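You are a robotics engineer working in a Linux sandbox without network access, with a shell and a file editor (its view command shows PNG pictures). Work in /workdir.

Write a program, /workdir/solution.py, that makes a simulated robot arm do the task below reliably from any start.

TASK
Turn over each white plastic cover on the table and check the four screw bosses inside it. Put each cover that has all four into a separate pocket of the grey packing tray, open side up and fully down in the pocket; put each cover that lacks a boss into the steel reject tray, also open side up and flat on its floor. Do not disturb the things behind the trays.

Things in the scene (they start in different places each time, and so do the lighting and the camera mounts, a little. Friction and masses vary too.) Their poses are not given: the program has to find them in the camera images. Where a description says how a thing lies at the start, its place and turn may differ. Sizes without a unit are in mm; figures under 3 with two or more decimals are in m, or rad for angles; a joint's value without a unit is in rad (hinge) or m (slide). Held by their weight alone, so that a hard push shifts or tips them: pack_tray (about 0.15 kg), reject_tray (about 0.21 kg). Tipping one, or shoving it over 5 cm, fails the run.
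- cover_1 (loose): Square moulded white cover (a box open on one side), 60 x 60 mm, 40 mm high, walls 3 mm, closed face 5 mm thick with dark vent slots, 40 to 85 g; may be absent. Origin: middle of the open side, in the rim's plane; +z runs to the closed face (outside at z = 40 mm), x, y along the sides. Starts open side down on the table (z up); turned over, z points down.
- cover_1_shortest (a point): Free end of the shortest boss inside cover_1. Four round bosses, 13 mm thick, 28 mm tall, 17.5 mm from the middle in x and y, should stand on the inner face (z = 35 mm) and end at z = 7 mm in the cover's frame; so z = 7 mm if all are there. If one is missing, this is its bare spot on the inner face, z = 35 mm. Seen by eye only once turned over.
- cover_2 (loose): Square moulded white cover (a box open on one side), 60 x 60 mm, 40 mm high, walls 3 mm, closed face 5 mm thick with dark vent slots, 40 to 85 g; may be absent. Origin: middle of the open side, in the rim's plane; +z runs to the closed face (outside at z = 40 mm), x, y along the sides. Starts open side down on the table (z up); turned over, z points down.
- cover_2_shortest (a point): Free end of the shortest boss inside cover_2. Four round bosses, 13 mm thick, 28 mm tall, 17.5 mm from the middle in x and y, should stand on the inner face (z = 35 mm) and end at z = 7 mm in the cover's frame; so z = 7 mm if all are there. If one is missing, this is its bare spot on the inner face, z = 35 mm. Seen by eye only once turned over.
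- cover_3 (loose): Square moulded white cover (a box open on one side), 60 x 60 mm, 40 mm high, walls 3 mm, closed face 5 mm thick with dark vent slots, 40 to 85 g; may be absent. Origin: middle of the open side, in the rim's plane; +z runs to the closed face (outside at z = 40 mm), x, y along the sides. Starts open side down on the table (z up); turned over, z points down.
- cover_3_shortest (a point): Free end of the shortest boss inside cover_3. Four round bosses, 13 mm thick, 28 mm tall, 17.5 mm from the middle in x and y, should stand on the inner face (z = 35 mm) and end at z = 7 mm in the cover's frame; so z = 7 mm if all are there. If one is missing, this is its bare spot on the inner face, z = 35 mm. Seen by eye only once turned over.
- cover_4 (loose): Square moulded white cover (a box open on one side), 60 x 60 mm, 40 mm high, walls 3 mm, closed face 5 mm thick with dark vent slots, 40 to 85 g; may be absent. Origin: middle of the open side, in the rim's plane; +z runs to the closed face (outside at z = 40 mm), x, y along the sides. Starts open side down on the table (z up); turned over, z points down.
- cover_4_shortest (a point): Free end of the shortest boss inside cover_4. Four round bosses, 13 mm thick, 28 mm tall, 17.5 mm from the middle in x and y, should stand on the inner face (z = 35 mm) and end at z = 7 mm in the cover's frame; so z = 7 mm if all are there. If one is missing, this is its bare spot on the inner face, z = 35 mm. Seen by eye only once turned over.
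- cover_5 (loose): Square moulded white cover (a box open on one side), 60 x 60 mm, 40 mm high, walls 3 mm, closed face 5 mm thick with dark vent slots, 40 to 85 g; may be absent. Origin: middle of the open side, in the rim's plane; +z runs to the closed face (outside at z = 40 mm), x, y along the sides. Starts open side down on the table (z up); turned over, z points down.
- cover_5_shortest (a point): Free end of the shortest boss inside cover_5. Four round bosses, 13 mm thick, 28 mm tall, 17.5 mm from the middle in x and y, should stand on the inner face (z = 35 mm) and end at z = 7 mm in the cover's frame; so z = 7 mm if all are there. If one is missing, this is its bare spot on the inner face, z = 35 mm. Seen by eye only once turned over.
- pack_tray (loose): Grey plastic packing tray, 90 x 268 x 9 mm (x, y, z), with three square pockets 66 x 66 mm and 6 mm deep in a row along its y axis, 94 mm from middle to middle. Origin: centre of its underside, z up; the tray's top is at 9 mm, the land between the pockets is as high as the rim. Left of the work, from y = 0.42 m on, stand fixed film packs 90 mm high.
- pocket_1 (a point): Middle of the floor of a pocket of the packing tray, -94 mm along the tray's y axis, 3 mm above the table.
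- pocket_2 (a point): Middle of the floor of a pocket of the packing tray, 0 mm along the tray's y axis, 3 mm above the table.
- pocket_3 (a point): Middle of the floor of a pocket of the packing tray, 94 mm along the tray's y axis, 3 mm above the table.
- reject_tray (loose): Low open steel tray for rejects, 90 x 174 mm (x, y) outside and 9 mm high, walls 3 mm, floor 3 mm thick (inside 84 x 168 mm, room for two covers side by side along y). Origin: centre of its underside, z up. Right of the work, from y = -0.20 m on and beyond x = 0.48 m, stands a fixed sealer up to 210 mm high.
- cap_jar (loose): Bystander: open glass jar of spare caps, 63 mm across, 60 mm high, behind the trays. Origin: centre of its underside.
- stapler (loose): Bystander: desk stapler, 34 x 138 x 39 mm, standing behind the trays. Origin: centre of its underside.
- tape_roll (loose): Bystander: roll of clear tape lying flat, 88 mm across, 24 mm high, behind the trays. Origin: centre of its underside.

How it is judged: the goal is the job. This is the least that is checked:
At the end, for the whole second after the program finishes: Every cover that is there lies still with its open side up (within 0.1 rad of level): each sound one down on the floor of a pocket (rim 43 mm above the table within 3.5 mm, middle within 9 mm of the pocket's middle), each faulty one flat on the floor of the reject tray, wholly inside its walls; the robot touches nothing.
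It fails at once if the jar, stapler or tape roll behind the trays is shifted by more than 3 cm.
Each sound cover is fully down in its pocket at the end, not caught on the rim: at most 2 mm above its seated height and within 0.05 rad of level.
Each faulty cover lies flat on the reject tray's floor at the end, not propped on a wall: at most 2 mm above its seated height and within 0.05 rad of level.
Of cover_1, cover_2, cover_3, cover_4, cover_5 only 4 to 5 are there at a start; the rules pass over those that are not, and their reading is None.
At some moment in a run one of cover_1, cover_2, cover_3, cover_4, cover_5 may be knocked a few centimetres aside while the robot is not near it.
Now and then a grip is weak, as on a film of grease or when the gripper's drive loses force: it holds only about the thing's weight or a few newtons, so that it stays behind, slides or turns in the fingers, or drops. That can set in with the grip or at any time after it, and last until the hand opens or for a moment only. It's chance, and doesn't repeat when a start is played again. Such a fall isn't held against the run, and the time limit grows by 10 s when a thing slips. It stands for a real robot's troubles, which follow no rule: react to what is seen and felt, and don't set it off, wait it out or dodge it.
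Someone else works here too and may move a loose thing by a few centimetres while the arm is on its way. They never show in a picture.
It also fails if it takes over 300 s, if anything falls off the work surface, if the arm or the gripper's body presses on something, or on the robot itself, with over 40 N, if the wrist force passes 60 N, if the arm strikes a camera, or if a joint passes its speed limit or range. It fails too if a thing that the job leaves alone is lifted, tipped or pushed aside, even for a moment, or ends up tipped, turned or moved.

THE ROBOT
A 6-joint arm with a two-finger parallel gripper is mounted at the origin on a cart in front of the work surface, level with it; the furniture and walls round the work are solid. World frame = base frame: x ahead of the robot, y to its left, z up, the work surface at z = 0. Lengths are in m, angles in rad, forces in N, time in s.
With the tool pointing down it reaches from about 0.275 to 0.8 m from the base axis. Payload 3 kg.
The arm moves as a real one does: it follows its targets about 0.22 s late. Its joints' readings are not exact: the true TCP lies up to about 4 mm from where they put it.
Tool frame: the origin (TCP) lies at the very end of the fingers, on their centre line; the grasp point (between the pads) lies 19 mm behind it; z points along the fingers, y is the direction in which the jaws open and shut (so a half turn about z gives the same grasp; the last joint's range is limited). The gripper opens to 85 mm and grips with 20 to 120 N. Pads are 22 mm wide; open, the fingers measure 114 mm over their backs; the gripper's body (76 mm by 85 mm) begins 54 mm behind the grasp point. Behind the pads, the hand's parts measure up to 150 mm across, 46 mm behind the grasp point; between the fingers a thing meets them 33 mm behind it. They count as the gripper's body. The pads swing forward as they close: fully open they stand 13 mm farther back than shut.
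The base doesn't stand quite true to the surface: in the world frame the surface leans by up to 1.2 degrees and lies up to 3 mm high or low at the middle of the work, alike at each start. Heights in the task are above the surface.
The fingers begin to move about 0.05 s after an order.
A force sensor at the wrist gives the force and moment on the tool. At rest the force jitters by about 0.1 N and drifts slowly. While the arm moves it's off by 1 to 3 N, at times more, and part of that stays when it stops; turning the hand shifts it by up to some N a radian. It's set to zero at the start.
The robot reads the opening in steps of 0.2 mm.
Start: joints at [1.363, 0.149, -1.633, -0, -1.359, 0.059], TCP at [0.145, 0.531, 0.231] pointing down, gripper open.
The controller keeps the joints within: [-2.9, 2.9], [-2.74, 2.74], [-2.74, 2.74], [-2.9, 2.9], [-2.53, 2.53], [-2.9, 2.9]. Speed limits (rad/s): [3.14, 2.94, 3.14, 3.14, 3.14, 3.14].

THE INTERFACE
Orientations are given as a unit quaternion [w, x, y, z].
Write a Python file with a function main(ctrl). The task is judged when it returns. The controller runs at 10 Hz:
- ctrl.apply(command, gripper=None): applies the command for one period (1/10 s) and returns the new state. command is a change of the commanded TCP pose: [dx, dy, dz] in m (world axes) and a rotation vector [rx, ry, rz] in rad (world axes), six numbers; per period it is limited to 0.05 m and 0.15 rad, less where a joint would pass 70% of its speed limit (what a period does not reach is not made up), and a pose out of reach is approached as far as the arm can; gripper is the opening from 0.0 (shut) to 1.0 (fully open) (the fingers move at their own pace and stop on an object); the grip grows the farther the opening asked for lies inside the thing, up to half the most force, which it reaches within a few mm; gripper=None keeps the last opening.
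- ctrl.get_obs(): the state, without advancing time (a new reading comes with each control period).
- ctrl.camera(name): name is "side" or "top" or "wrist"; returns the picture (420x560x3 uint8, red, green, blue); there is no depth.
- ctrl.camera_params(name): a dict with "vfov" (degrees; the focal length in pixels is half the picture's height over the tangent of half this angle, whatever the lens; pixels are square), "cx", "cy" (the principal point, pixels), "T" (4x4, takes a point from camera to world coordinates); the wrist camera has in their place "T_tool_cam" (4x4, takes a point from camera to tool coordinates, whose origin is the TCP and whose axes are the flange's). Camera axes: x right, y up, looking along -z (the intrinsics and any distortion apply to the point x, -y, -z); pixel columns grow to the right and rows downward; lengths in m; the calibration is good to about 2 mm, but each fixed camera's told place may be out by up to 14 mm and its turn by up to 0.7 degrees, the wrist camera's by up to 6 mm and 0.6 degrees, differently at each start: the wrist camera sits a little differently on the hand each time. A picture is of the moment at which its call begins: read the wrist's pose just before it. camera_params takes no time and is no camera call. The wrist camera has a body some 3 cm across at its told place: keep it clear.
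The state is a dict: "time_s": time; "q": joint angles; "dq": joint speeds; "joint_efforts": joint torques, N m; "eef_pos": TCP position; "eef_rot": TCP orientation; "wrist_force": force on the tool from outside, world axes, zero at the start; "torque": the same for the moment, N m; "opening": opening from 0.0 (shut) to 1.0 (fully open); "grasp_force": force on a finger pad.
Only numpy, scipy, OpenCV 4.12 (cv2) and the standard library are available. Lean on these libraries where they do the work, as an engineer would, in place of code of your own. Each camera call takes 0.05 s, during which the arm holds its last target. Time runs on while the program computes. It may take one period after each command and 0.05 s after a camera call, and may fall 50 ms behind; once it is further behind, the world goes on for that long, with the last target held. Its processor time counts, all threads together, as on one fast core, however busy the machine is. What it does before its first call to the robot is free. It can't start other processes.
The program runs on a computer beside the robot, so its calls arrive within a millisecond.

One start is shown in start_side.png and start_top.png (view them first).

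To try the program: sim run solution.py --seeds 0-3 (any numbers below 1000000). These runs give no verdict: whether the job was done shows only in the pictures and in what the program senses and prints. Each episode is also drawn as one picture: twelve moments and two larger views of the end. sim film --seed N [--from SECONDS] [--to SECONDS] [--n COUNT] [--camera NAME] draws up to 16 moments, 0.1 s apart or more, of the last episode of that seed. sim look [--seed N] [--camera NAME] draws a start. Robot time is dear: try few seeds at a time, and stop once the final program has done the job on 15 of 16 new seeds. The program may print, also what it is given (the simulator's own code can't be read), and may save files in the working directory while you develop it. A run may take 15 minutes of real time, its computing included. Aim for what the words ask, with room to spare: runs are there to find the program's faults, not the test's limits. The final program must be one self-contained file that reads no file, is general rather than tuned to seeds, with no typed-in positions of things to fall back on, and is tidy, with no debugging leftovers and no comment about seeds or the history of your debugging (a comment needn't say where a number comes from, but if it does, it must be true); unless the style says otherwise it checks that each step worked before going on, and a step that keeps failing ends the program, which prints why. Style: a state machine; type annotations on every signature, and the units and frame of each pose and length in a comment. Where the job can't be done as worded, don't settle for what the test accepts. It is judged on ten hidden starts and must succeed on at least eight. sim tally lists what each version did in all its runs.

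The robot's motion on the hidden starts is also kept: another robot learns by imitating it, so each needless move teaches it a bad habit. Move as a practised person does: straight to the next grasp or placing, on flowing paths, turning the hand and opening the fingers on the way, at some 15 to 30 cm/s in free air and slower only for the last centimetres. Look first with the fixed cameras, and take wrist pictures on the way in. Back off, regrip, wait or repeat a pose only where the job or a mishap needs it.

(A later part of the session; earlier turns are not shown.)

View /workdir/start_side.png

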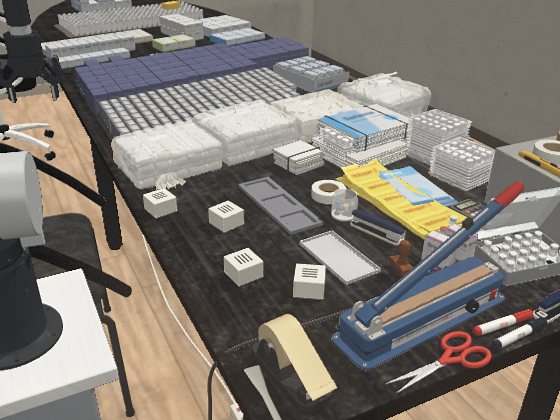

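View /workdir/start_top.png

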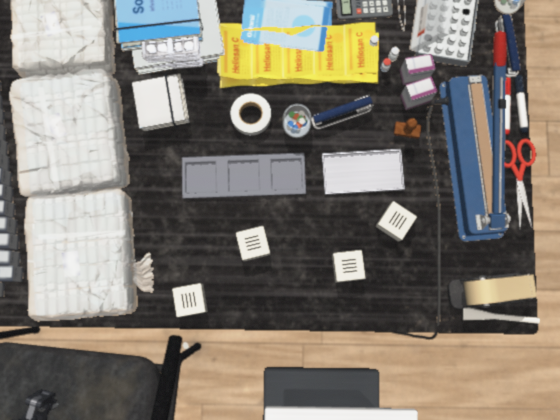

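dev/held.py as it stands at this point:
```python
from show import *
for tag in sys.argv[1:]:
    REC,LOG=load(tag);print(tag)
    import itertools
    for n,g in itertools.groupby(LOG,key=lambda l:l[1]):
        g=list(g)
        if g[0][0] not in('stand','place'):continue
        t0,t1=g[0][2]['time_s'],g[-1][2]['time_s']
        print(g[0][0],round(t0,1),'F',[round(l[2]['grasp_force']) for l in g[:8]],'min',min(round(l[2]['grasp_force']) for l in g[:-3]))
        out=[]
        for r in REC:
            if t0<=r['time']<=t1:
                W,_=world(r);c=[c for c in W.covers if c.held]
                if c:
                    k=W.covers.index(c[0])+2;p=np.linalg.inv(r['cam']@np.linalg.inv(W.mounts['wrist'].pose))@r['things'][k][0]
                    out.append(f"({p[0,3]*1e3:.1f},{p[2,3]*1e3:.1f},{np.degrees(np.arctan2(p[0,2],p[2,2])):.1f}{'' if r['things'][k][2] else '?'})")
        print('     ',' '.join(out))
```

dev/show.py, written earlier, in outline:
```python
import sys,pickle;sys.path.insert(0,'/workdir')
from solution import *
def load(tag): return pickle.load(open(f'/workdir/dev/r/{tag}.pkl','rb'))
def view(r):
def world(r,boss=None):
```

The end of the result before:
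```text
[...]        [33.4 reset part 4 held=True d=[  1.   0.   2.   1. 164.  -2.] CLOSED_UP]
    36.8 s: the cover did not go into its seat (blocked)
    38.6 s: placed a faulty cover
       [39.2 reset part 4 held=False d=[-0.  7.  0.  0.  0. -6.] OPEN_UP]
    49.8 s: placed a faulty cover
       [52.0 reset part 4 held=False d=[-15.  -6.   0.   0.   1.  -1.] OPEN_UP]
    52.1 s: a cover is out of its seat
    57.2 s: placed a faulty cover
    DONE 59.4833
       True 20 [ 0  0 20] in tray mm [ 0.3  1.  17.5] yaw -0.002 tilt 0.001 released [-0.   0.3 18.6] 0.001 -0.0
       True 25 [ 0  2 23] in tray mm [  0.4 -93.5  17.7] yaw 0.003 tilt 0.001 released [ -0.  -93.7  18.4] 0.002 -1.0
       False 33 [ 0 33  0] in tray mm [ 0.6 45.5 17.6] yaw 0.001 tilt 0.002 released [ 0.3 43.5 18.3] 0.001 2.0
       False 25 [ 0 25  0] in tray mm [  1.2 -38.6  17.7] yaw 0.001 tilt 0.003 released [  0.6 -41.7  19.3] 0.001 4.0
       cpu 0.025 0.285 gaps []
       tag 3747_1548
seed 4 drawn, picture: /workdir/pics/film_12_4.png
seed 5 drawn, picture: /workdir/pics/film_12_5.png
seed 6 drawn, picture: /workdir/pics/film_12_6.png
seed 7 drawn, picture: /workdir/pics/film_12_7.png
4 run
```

```bash
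cd /workdir/dev; export OPENBLAS_NUM_THREADS=1; python3 replay.py 3562_1462; python3 replay.py 3604_1295;  python3 replay.py 3747_1548; python3 show.py 3562_1462 4.65 5.15 12 37.3 40.15 45.4; cp m.png m1.png;  python3 show.py 3604_1295 61.9 71.9 72.3 75.4 75.75 76.5; cp m.png m2.png; python3 show.py 3747_1548 35.2 35.7 38 39.05 51.9 59.5;python3 -c "
import cv2,numpy as np
cv2.imwrite('m1.png',np.vstack([cv2.imread('m1.png'),cv2.imread('m2.png')]))"; python3 held.py 3747_1548 | grep -A1 "place 3"
```

View /workdir/dev/m1.png

View /workdir/dev/m.png

```text
  4.6 stand restart 0 held=False d=[ 6.  5. -2. -6. 10.  6.] sup=0.81 sh=0.39 holes=0 
  5.1 stand restart 1 held=False d=[  9. -10.  -0.   0.   0.   5.] sup=1.00 sh=0.38 holes=0 
  12.1 place restart 1 held=False d=[-6. 10. -0. -2. -1. -3.] sup=1.00 sh=1.00 holes=0 
  32.8 place restart 4 held=True d=[  -0.   -1.   -3. -146.   35.    4.] sup=1.00 sh=0.75 holes=3 
3562_1462 maha [ 0.579  4.346 19.717] support [0.778 0.921 0.983] cpu 0.02 0.162
   [array([ 0,  0, 20]), array([ 0, 15,  0]), array([ 0,  0, 22]), array([ 0, 24,  0])] [-0.001 -0.002  0.002  0.002  0.     0.002] [-0.004  0.01   1.    -0.001]
  21.9 reach restart 4 held=False d=[ 5. 23.  1. -1.  2.  1.] sup=1.00 sh=0.75 holes=0 
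  22.2 reach restart 4 held=False d=[10. 42.  0. -0.  1. -2.] sup=1.00 sh=0.57 holes=0 
  32.1 search restart 3 held=False d=[ -6. -13.   0.  -0.   1.  23.] sup=1.00 sh=0.87 holes=0 
  61.9 reach restart 0 held=False d=[ 0.  4.  0. -4.  1. -1.] sup=1.00 sh=0.36 holes=0 
  72.0 place restart 0 held=False d=[-4. -4.  1. 11. -0.  9.] sup=1.00 sh=0.44 holes=0 
  75.7 verify restart 5 held=False d=[  5.   4.  -1.   9. -80.  -4.] sup=0.98 sh=0.72 holes=1 PROPPED
3604_1295 maha [ 0.506  2.309 11.204] support [0.784 0.937 0.992] cpu 0.019 0.184
   [array([ 0,  0, 13]), array([ 2, 28,  0]), array([ 0,  0, 16]), array([ 0,  0, 46]), array([ 0, 22,  0])] [-0.002 -0.001  0.002  0.002 -0.     0.003] [-0.005  0.008  1.     0.   ]
  18.5 reach missed [0]
  18.8 reach missed [0]
  33.3 place restart 4 held=True d=[   0.    1.   -2. -164.    5.    3.] sup=0.86 sh=0.72 holes=3 
  39.0 reach restart 4 held=False d=[-0.  7. -0. -1.  0. -6.] sup=1.00 sh=1.00 holes=3 
  51.9 verify restart 4 held=False d=[-15.  -6.   4.  45.  88.  -1.] sup=0.90 sh=1.00 holes=3 PROPPED
3747_1548 maha [0.546 2.307 9.815] support [0.79  0.917 0.983] cpu 0.02 0.277
   [array([ 0,  0, 20]), array([ 0,  2, 23]), array([ 0, 32,  0]), array([ 0, 25,  0])] [-0.001 -0.003  0.     0.002  0.     0.004] [-0.004  0.008  1.    -0.   ]
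place 32.8 F [65, 65, 65, 65, 65, 65, 65, 65] min 65
      (1.7,-2.7,-35.3) (2.8,-1.6,-26.0) (2.9,-2.0,-26.8) (2.9,-2.1,-27.2) (2.8,-2.0,-27.3) (2.8,-1.8,-27.4) (2.7,-1.8,-27.3) (2.7,-1.6,-27.0) (2.7,-1.4,-26.9) (2.7,-1.3,-26.7) (2.6,-1.4,-26.7) (2.6,-1.2,-26.7)
place 37.0 F [65, 65, 65, 65, 65, 65, 65, 65] min 65
      (2.6,-1.3,-26.9) (2.6,-1.3,-27.0) (2.6,-1.4,-27.0) (2.5,-1.4,-27.0)
```

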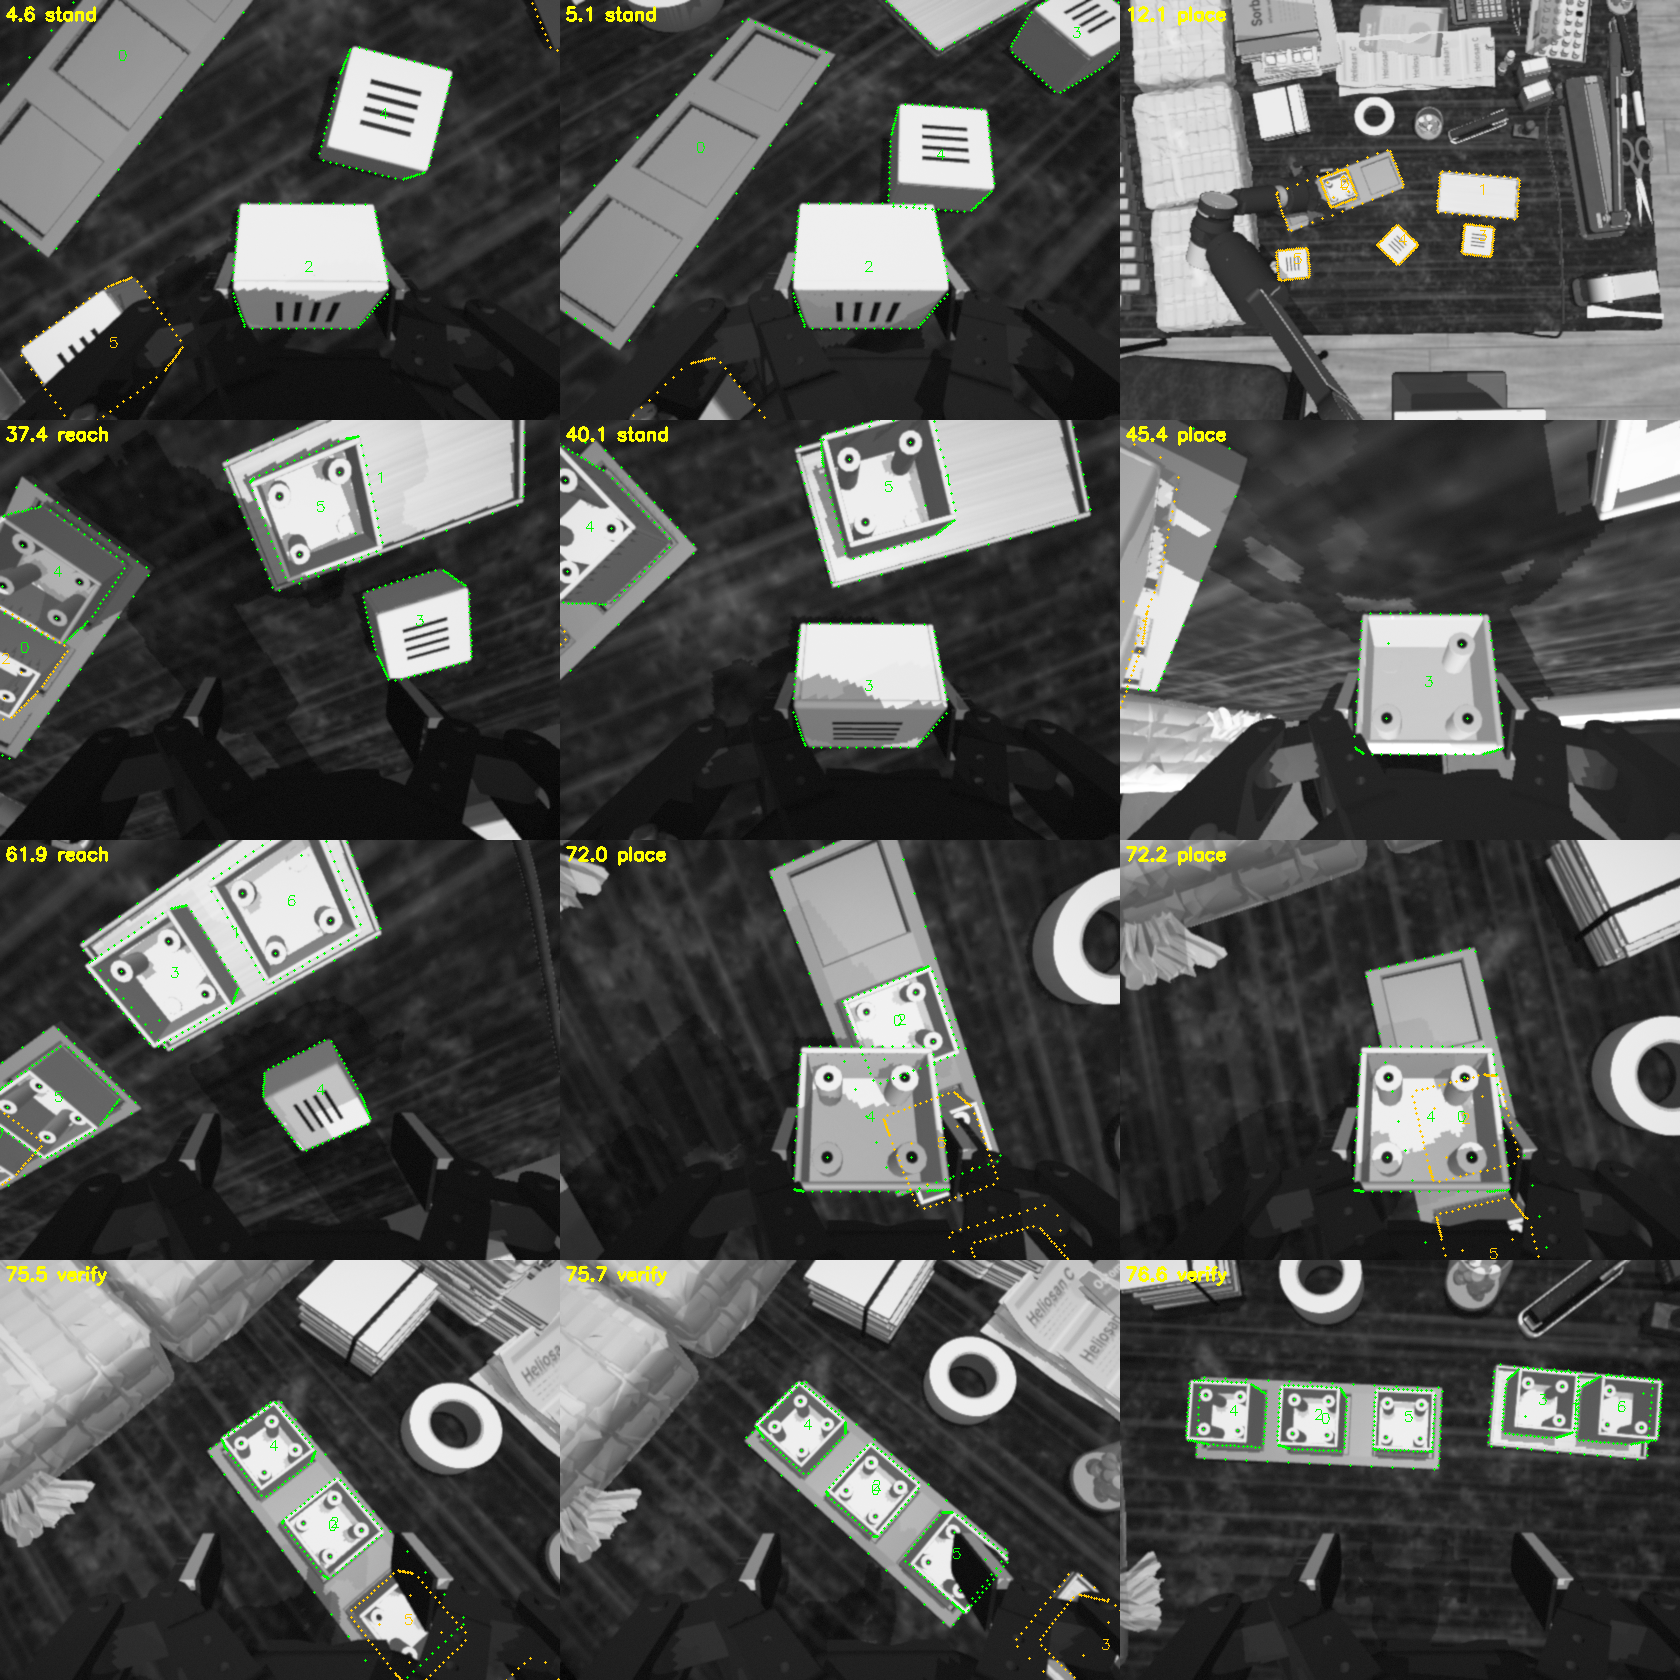

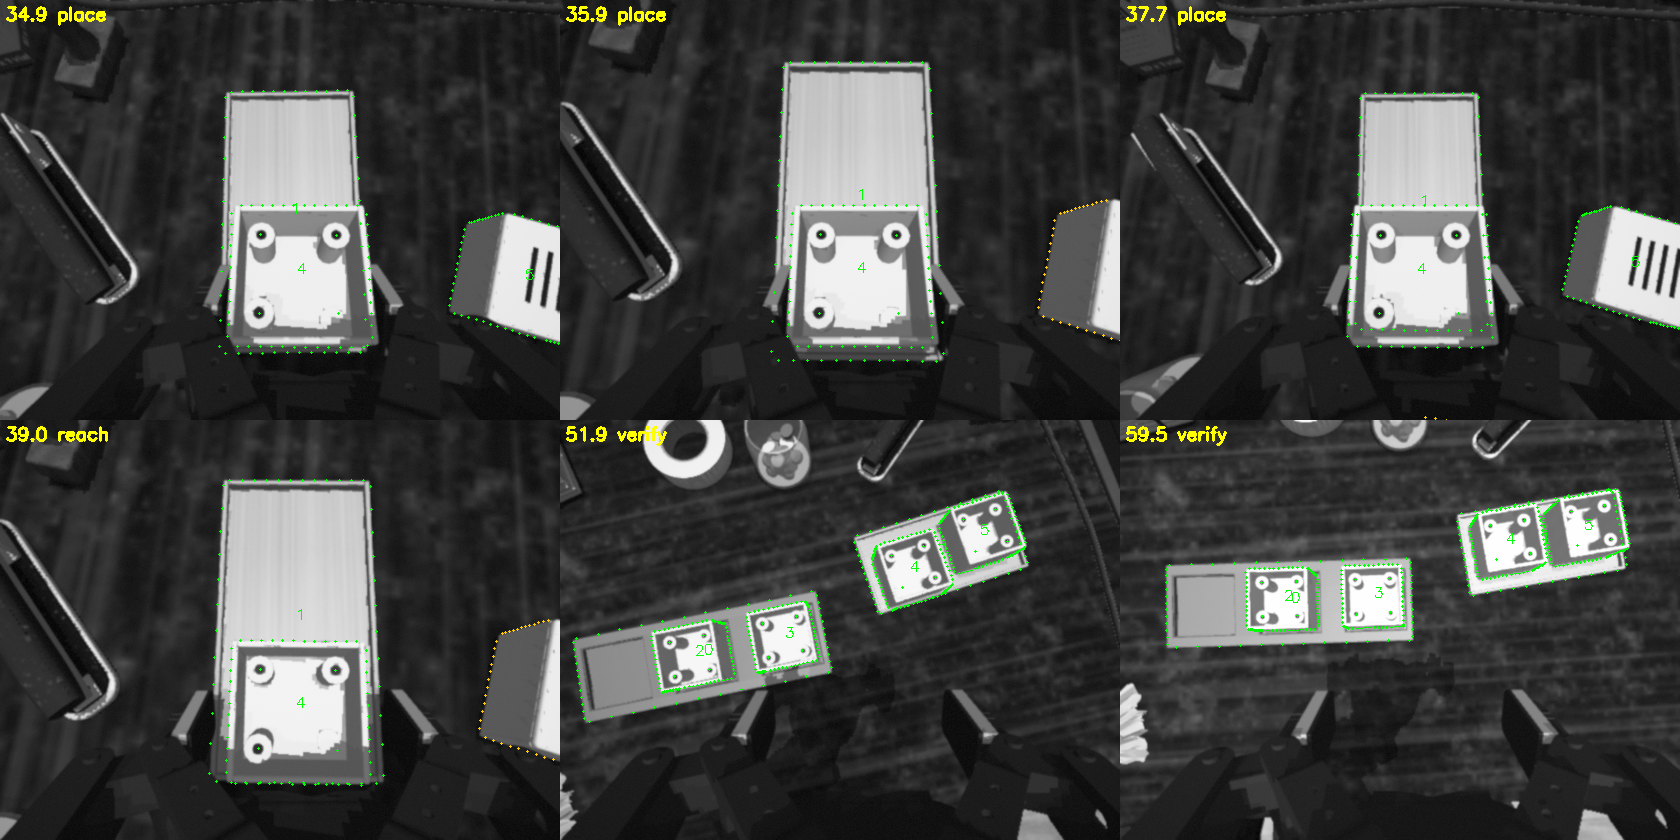

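```bash
cd /workdir/dev; export OPENBLAS_NUM_THREADS=1; cat > dbg.py <<'E'
from show import *
REC,LOG=load(sys.argv[1])
for r in REC:
    if float(sys.argv[2])<=r['time']<=float(sys.argv[3]):
        W,wanted=world(r);v=view(r)
        def absorb(view,t,fit):
            p,s,_=W.predict(view,t);c=twist_between(p,fit.pose)
            print(f"{view.time:.2f} {view.name} {W.parts.index(t)-3} d={(c*1000).round(1)} sd={(np.sqrt(np.diag(s))*1000).round(1)} m={c@np.linalg.solve(s,c):.1f} sup={fit.support:.2f} sh={fit.shown:.2f} h={fit.holes}");World.absorb(W,view,t,fit)
        def restart(view,t,fit): print('  restart');World.restart(W,view,t,fit)
        W.absorb=absorb;W.restart=restart;W.observe(v,wanted)
E
python3 dbg.py 3562_1462 0 5.6; python3 dbg.py 3747_1548 32 33.8;  python3 show.py 3747_1548 32.4 32.9 33.25 33.6 34 34.3
```

View /workdir/dev/m.png

```text
0.00 top 0 d=[ 0.3 -0.1  3.2  0.2 -1.3 -0.5] sd=[ 25.2  25.3   9.9  15.4  15.4 300.2] m=0.1 sup=1.00 sh=1.00 h=0
0.00 top 1 d=[ -1.3   0.4   5.1 -12.5  -0.6  -4.7] sd=[ 23.4  23.4   4.9  13.7  13.8 300.2] m=1.1 sup=1.00 sh=1.00 h=0
0.00 top 2 d=[ -0.4   2.9   1.1  -3.1   1.9 -10. ] sd=[ 22.4  22.3   3.8   9.5  13.3 300.2] m=0.3 sup=1.00 sh=1.00 h=0
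0.00 top 3 d=[  1.2   1.8  -1.7  -1.  -10.5  -0.6] sd=[ 22.   21.9   2.8   8.8  11.6 300.2] m=1.0 sup=1.00 sh=1.00 h=0
0.00 top 4 d=[ -1.    2.6   0.4   2.2   3.3 -19.3] sd=[ 21.6  21.6   2.2   8.5  10.4 300.2] m=0.2 sup=1.00 sh=1.00 h=0
1.12 wrist 2 d=[ 2.  -0.5 -0.1 -1.6  0.2  2.9] sd=[ 8.6  8.5  4.4 11.  11.4 19.1] m=0.1 sup=0.98 sh=0.78 h=0
1.12 wrist 5 d=[-0.   4.7 -0.5 -2.   1.  80.7] sd=[ 20.3  20.3   2.4  10.    8.7 300.1] m=0.2 sup=0.95 sh=0.35 h=0
1.48 wrist 2 d=[ 0.4 -1.4 -0.8  0.8 -2.  -6. ] sd=[1.3 1.5 1.4 9.1 8.1 8.8] m=1.3 sup=1.00 sh=0.92 h=0
1.73 wrist 2 d=[-0.  -1.4 -2.1 -3.4 -0.1  1.8] sd=[0.8 1.  1.  8.5 6.6 6.5] m=5.1 sup=0.97 sh=1.00 h=0
1.98 wrist 2 d=[-0.7  0.4 -1.1 -0.5  0.8  3.1] sd=[0.7 0.8 0.9 8.  5.3 5.4] m=3.3 sup=1.00 sh=1.00 h=0
2.23 wrist 2 d=[-0.3  0.9  0.3 -0.3  1.   0.9] sd=[0.7 0.7 0.8 6.7 5.  5.1] m=2.2 sup=1.00 sh=1.00 h=0
2.48 wrist 2 d=[-0.6  0.2 -0.2 -0.6 -2.2  2.4] sd=[0.6 0.6 0.7 5.3 4.8 4.8] m=1.6 sup=1.00 sh=1.00 h=0
3.17 wrist 2 d=[-0.1  0.2  0.6  0.6 -3.3 -4. ] sd=[ 2.4  1.8  2.7  5.3 21.3  5.8] m=0.7 sup=1.00 sh=0.72 h=0
3.62 wrist 2 d=[ 0.   0.1  0.   1.4 -1.  -2.1] sd=[0.5 0.3 0.5 3.8 8.  4.2] m=0.4 sup=1.00 sh=0.72 h=0
3.88 wrist 2 d=[ 0.   0.   0.1  1.8 -0.6 -1.2] sd=[0.4 0.2 0.4 3.8 7.4 3.4] m=0.3 sup=1.00 sh=0.72 h=0
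3.88 wrist 4 d=[ 2.   1.7 -0.8  2.1  3.  17. ] sd=[ 1.1  1.4  0.9  5.5  5.2 16.3] m=5.1 sup=0.94 sh=0.52 h=0
3.88 wrist 5 d=[ 0.6  0.6  0.3  0.9 -0.3 -4.3] sd=[ 1.   1.1  1.   5.3  4.8 10.3] m=0.9 sup=1.00 sh=0.53 h=0
4.12 wrist 2 d=[ 0.   0.   0.1  1.  -0.9 -0.6] sd=[0.4 0.2 0.4 4.  7.1 2.9] m=0.2 sup=1.00 sh=0.67 h=0
4.12 wrist 4 d=[ 0.1  0.  -0.4  0.6  0.4  0. ] sd=[0.7 0.7 0.7 4.6 4.6 5.7] m=0.3 sup=0.87 sh=0.65 h=0
4.12 wrist 5 d=[-0.   0.  -0.2 -0.8  0.1  1.4] sd=[0.7 0.7 0.8 4.6 4.4 7.3] m=0.1 sup=0.93 sh=0.48 h=0
4.38 wrist 2 d=[-0.  -0.   0.   0.7 -0.7 -0.2] sd=[0.4 0.2 0.5 4.3 6.9 2.5] m=0.1 sup=1.00 sh=0.65 h=0
4.38 wrist 4 d=[ 0.  -0.2 -0.3  1.3 -1.8 -0.3] sd=[0.6 0.6 0.7 4.5 4.3 5.1] m=0.6 sup=0.87 sh=1.00 h=0
4.38 wrist 5 d=[-0.2 -0.  -0.3 -0.7  0.1  0.7] sd=[0.6 0.7 0.8 4.4 4.2 6.6] m=0.3 sup=1.00 sh=0.40 h=0
4.62 wrist 2 d=[ 0.  -0.   0.   0.7 -0.7 -0.2] sd=[0.3 0.3 0.5 4.6 6.6 2.3] m=0.1 sup=1.00 sh=0.70 h=0
  restart
4.62 wrist 0 d=[-0.3 -1.3 -0.3 -0.3  1.   1.1] sd=[ 20.   20.1   0.8   4.5   4.5 300. ] m=0.1 sup=0.84 sh=0.39 h=0
4.62 wrist 4 d=[ 0.1 -0.2  0.   1.1 -0.8  0.1] sd=[0.6 0.6 0.7 4.3 4.1 4.8] m=0.3 sup=0.88 sh=1.00 h=0
4.88 wrist 2 d=[ 0.  -0.   0.1  0.8 -0.2 -0.1] sd=[0.3 0.3 0.5 4.9 6.3 2.1] m=0.1 sup=1.00 sh=0.68 h=0
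4.88 wrist 0 d=[ 0.3  1.4 -3.  -4.8 11.8  2.2] sd=[0.7 0.8 0.8 4.5 4.3 5.5] m=19.6 sup=0.95 sh=0.54 h=0
4.88 wrist 4 d=[ 0.3 -0.3  0.8  0.8 -1.5  0.2] sd=[0.6 0.6 0.7 4.3 4.  4.8] m=2.0 sup=0.92 sh=1.00 h=0
5.12 wrist 2 d=[ 0.  -0.   0.   0.8 -0.4  0. ] sd=[0.3 0.3 0.4 5.2 6.  2.1] m=0.1 sup=1.00 sh=0.68 h=0
5.12 wrist 0 d=[ -0.2  -2.5   1.2 -11.6   0.9  -0.4] sd=[0.6 0.7 0.8 4.4 4.2 5. ] m=25.3 sup=0.58 sh=0.74 h=0
  restart
5.12 wrist 1 d=[ 0.  -0.  -0.   0.1  0.1 -0.4] sd=[ 20.   20.1   1.    4.4   4.2 300. ] m=0.0 sup=1.00 sh=0.35 h=0
5.12 wrist 3 d=[ 1.1 -0.2  0.6 -1.  -0.1  6.6] sd=[ 1.4  1.   0.9  4.4  4.2 17.4] m=1.2 sup=1.00 sh=0.55 h=0
5.12 wrist 4 d=[ 0.1  0.   0.2  0.9 -0.7  0.7] sd=[0.6 0.6 0.6 4.1 3.9 4.8] m=0.2 sup=0.94 sh=0.87 h=0
5.38 wrist 2 d=[-0.  -0.   0.   0.7 -0.3  0.3] sd=[0.3 0.3 0.4 5.5 5.6 2. ] m=0.1 sup=1.00 sh=0.68 h=0
5.38 wrist 0 d=[ 0.  -0.8  0.3 -8.5 -1.9  2.9] sd=[0.6 0.7 0.7 4.2 4.  5. ] m=8.6 sup=0.66 sh=0.62 h=0
5.38 wrist 1 d=[ 0.3 -0.9  0.5  2.   0.8 -0.8] sd=[0.8 1.1 0.8 4.2 4.1 7.9] m=2.6 sup=0.86 sh=0.55 h=0
5.38 wrist 3 d=[ 0.3 -0.5 -0.7  3.6  0.1 -0.9] sd=[0.6 0.8 0.7 4.2 4.1 8.2] m=1.5 sup=0.98 sh=0.97 h=0
5.38 wrist 4 d=[ 0.   0.1  0.2  0.6 -0.7  0.6] sd=[0.5 0.6 0.6 3.9 3.9 4.9] m=0.2 sup=0.96 sh=0.88 h=0
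32.13 wrist 4 d=[ 0.1 -0.1  0.5  0.3  0.9 -0.2] sd=[0.5 0.5 0.5 3.6 3.5 4.7] m=1.0 sup=0.99 sh=1.00 h=3
32.13 wrist 0 d=[ 1.  -0.5  0.2  1.3  0.1 -1.3] sd=[0.5 0.5 0.5 3.2 3.2 4.5] m=5.0 sup=0.68 sh=0.28 h=0
32.13 wrist 3 d=[ 0.4  0.4 -0.  -1.   0.1  0.1] sd=[0.5 0.5 0.5 3.3 3.3 4.5] m=1.3 sup=0.97 sh=0.55 h=0
32.93 wrist 4 d=[  0.    2.4  -1.1 -91.6   3.1   0.2] sd=[ 0.4  2.   2.  20.9  4.3  4.3] m=21.4 sup=0.97 sh=0.57 h=3
32.93 wrist 3 d=[ 0.2  0.1  0.5 -0.4  0.3  0.9] sd=[0.5 0.5 0.5 3.4 3.3 4.6] m=1.3 sup=0.76 sh=0.42 h=0
  restart
33.28 wrist 4 d=[ 0.1 -1.1  0.6  2.2  2.8 -0.7] sd=[  0.4  10.   10.  200.    4.3   5.1] m=0.6 sup=0.74 sh=0.70 h=2
33.28 wrist 0 d=[-0.2 -0.3 -0.2  0.5  0.5 -0.3] sd=[0.6 0.6 0.5 3.2 3.2 5. ] m=0.6 sup=0.96 sh=0.34 h=0
33.28 wrist 2 d=[-0.2  0.   0.2  1.  -0.   2.2] sd=[0.5 0.5 0.5 3.4 3.3 5.3] m=0.5 sup=0.95 sh=0.72 h=2
33.28 wrist 3 d=[-0.   0.5 -0.4 -1.  -0.9  1.2] sd=[0.5 0.5 0.5 3.3 3.3 4.9] m=1.6 sup=0.93 sh=0.77 h=2
33.63 wrist 1 d=[ 0.1 -0.4 -0.1 -0.2 -0.2  0.1] sd=[0.6 0.6 0.5 3.2 3.3 4.7] m=0.6 sup=1.00 sh=0.23 h=0
33.63 wrist 4 d=[ 0.1 -0.3  0.3 13.4  0.8 -0.5] sd=[ 0.2  0.5  0.8 47.5  3.8  4. ] m=0.9 sup=0.75 sh=0.70 h=2
33.63 wrist 0 d=[ 0.2 -0.1 -0.1  0.3 -0.   0.9] sd=[0.5 0.6 0.5 3.1 3.2 4.6] m=0.2 sup=0.67 sh=0.38 h=0
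33.63 wrist 3 d=[-0.7 -0.2 -0.   1.5  0.4 -0.4] sd=[0.5 0.5 0.5 3.3 3.3 4.8] m=2.0 sup=0.98 sh=0.77 h=4
```

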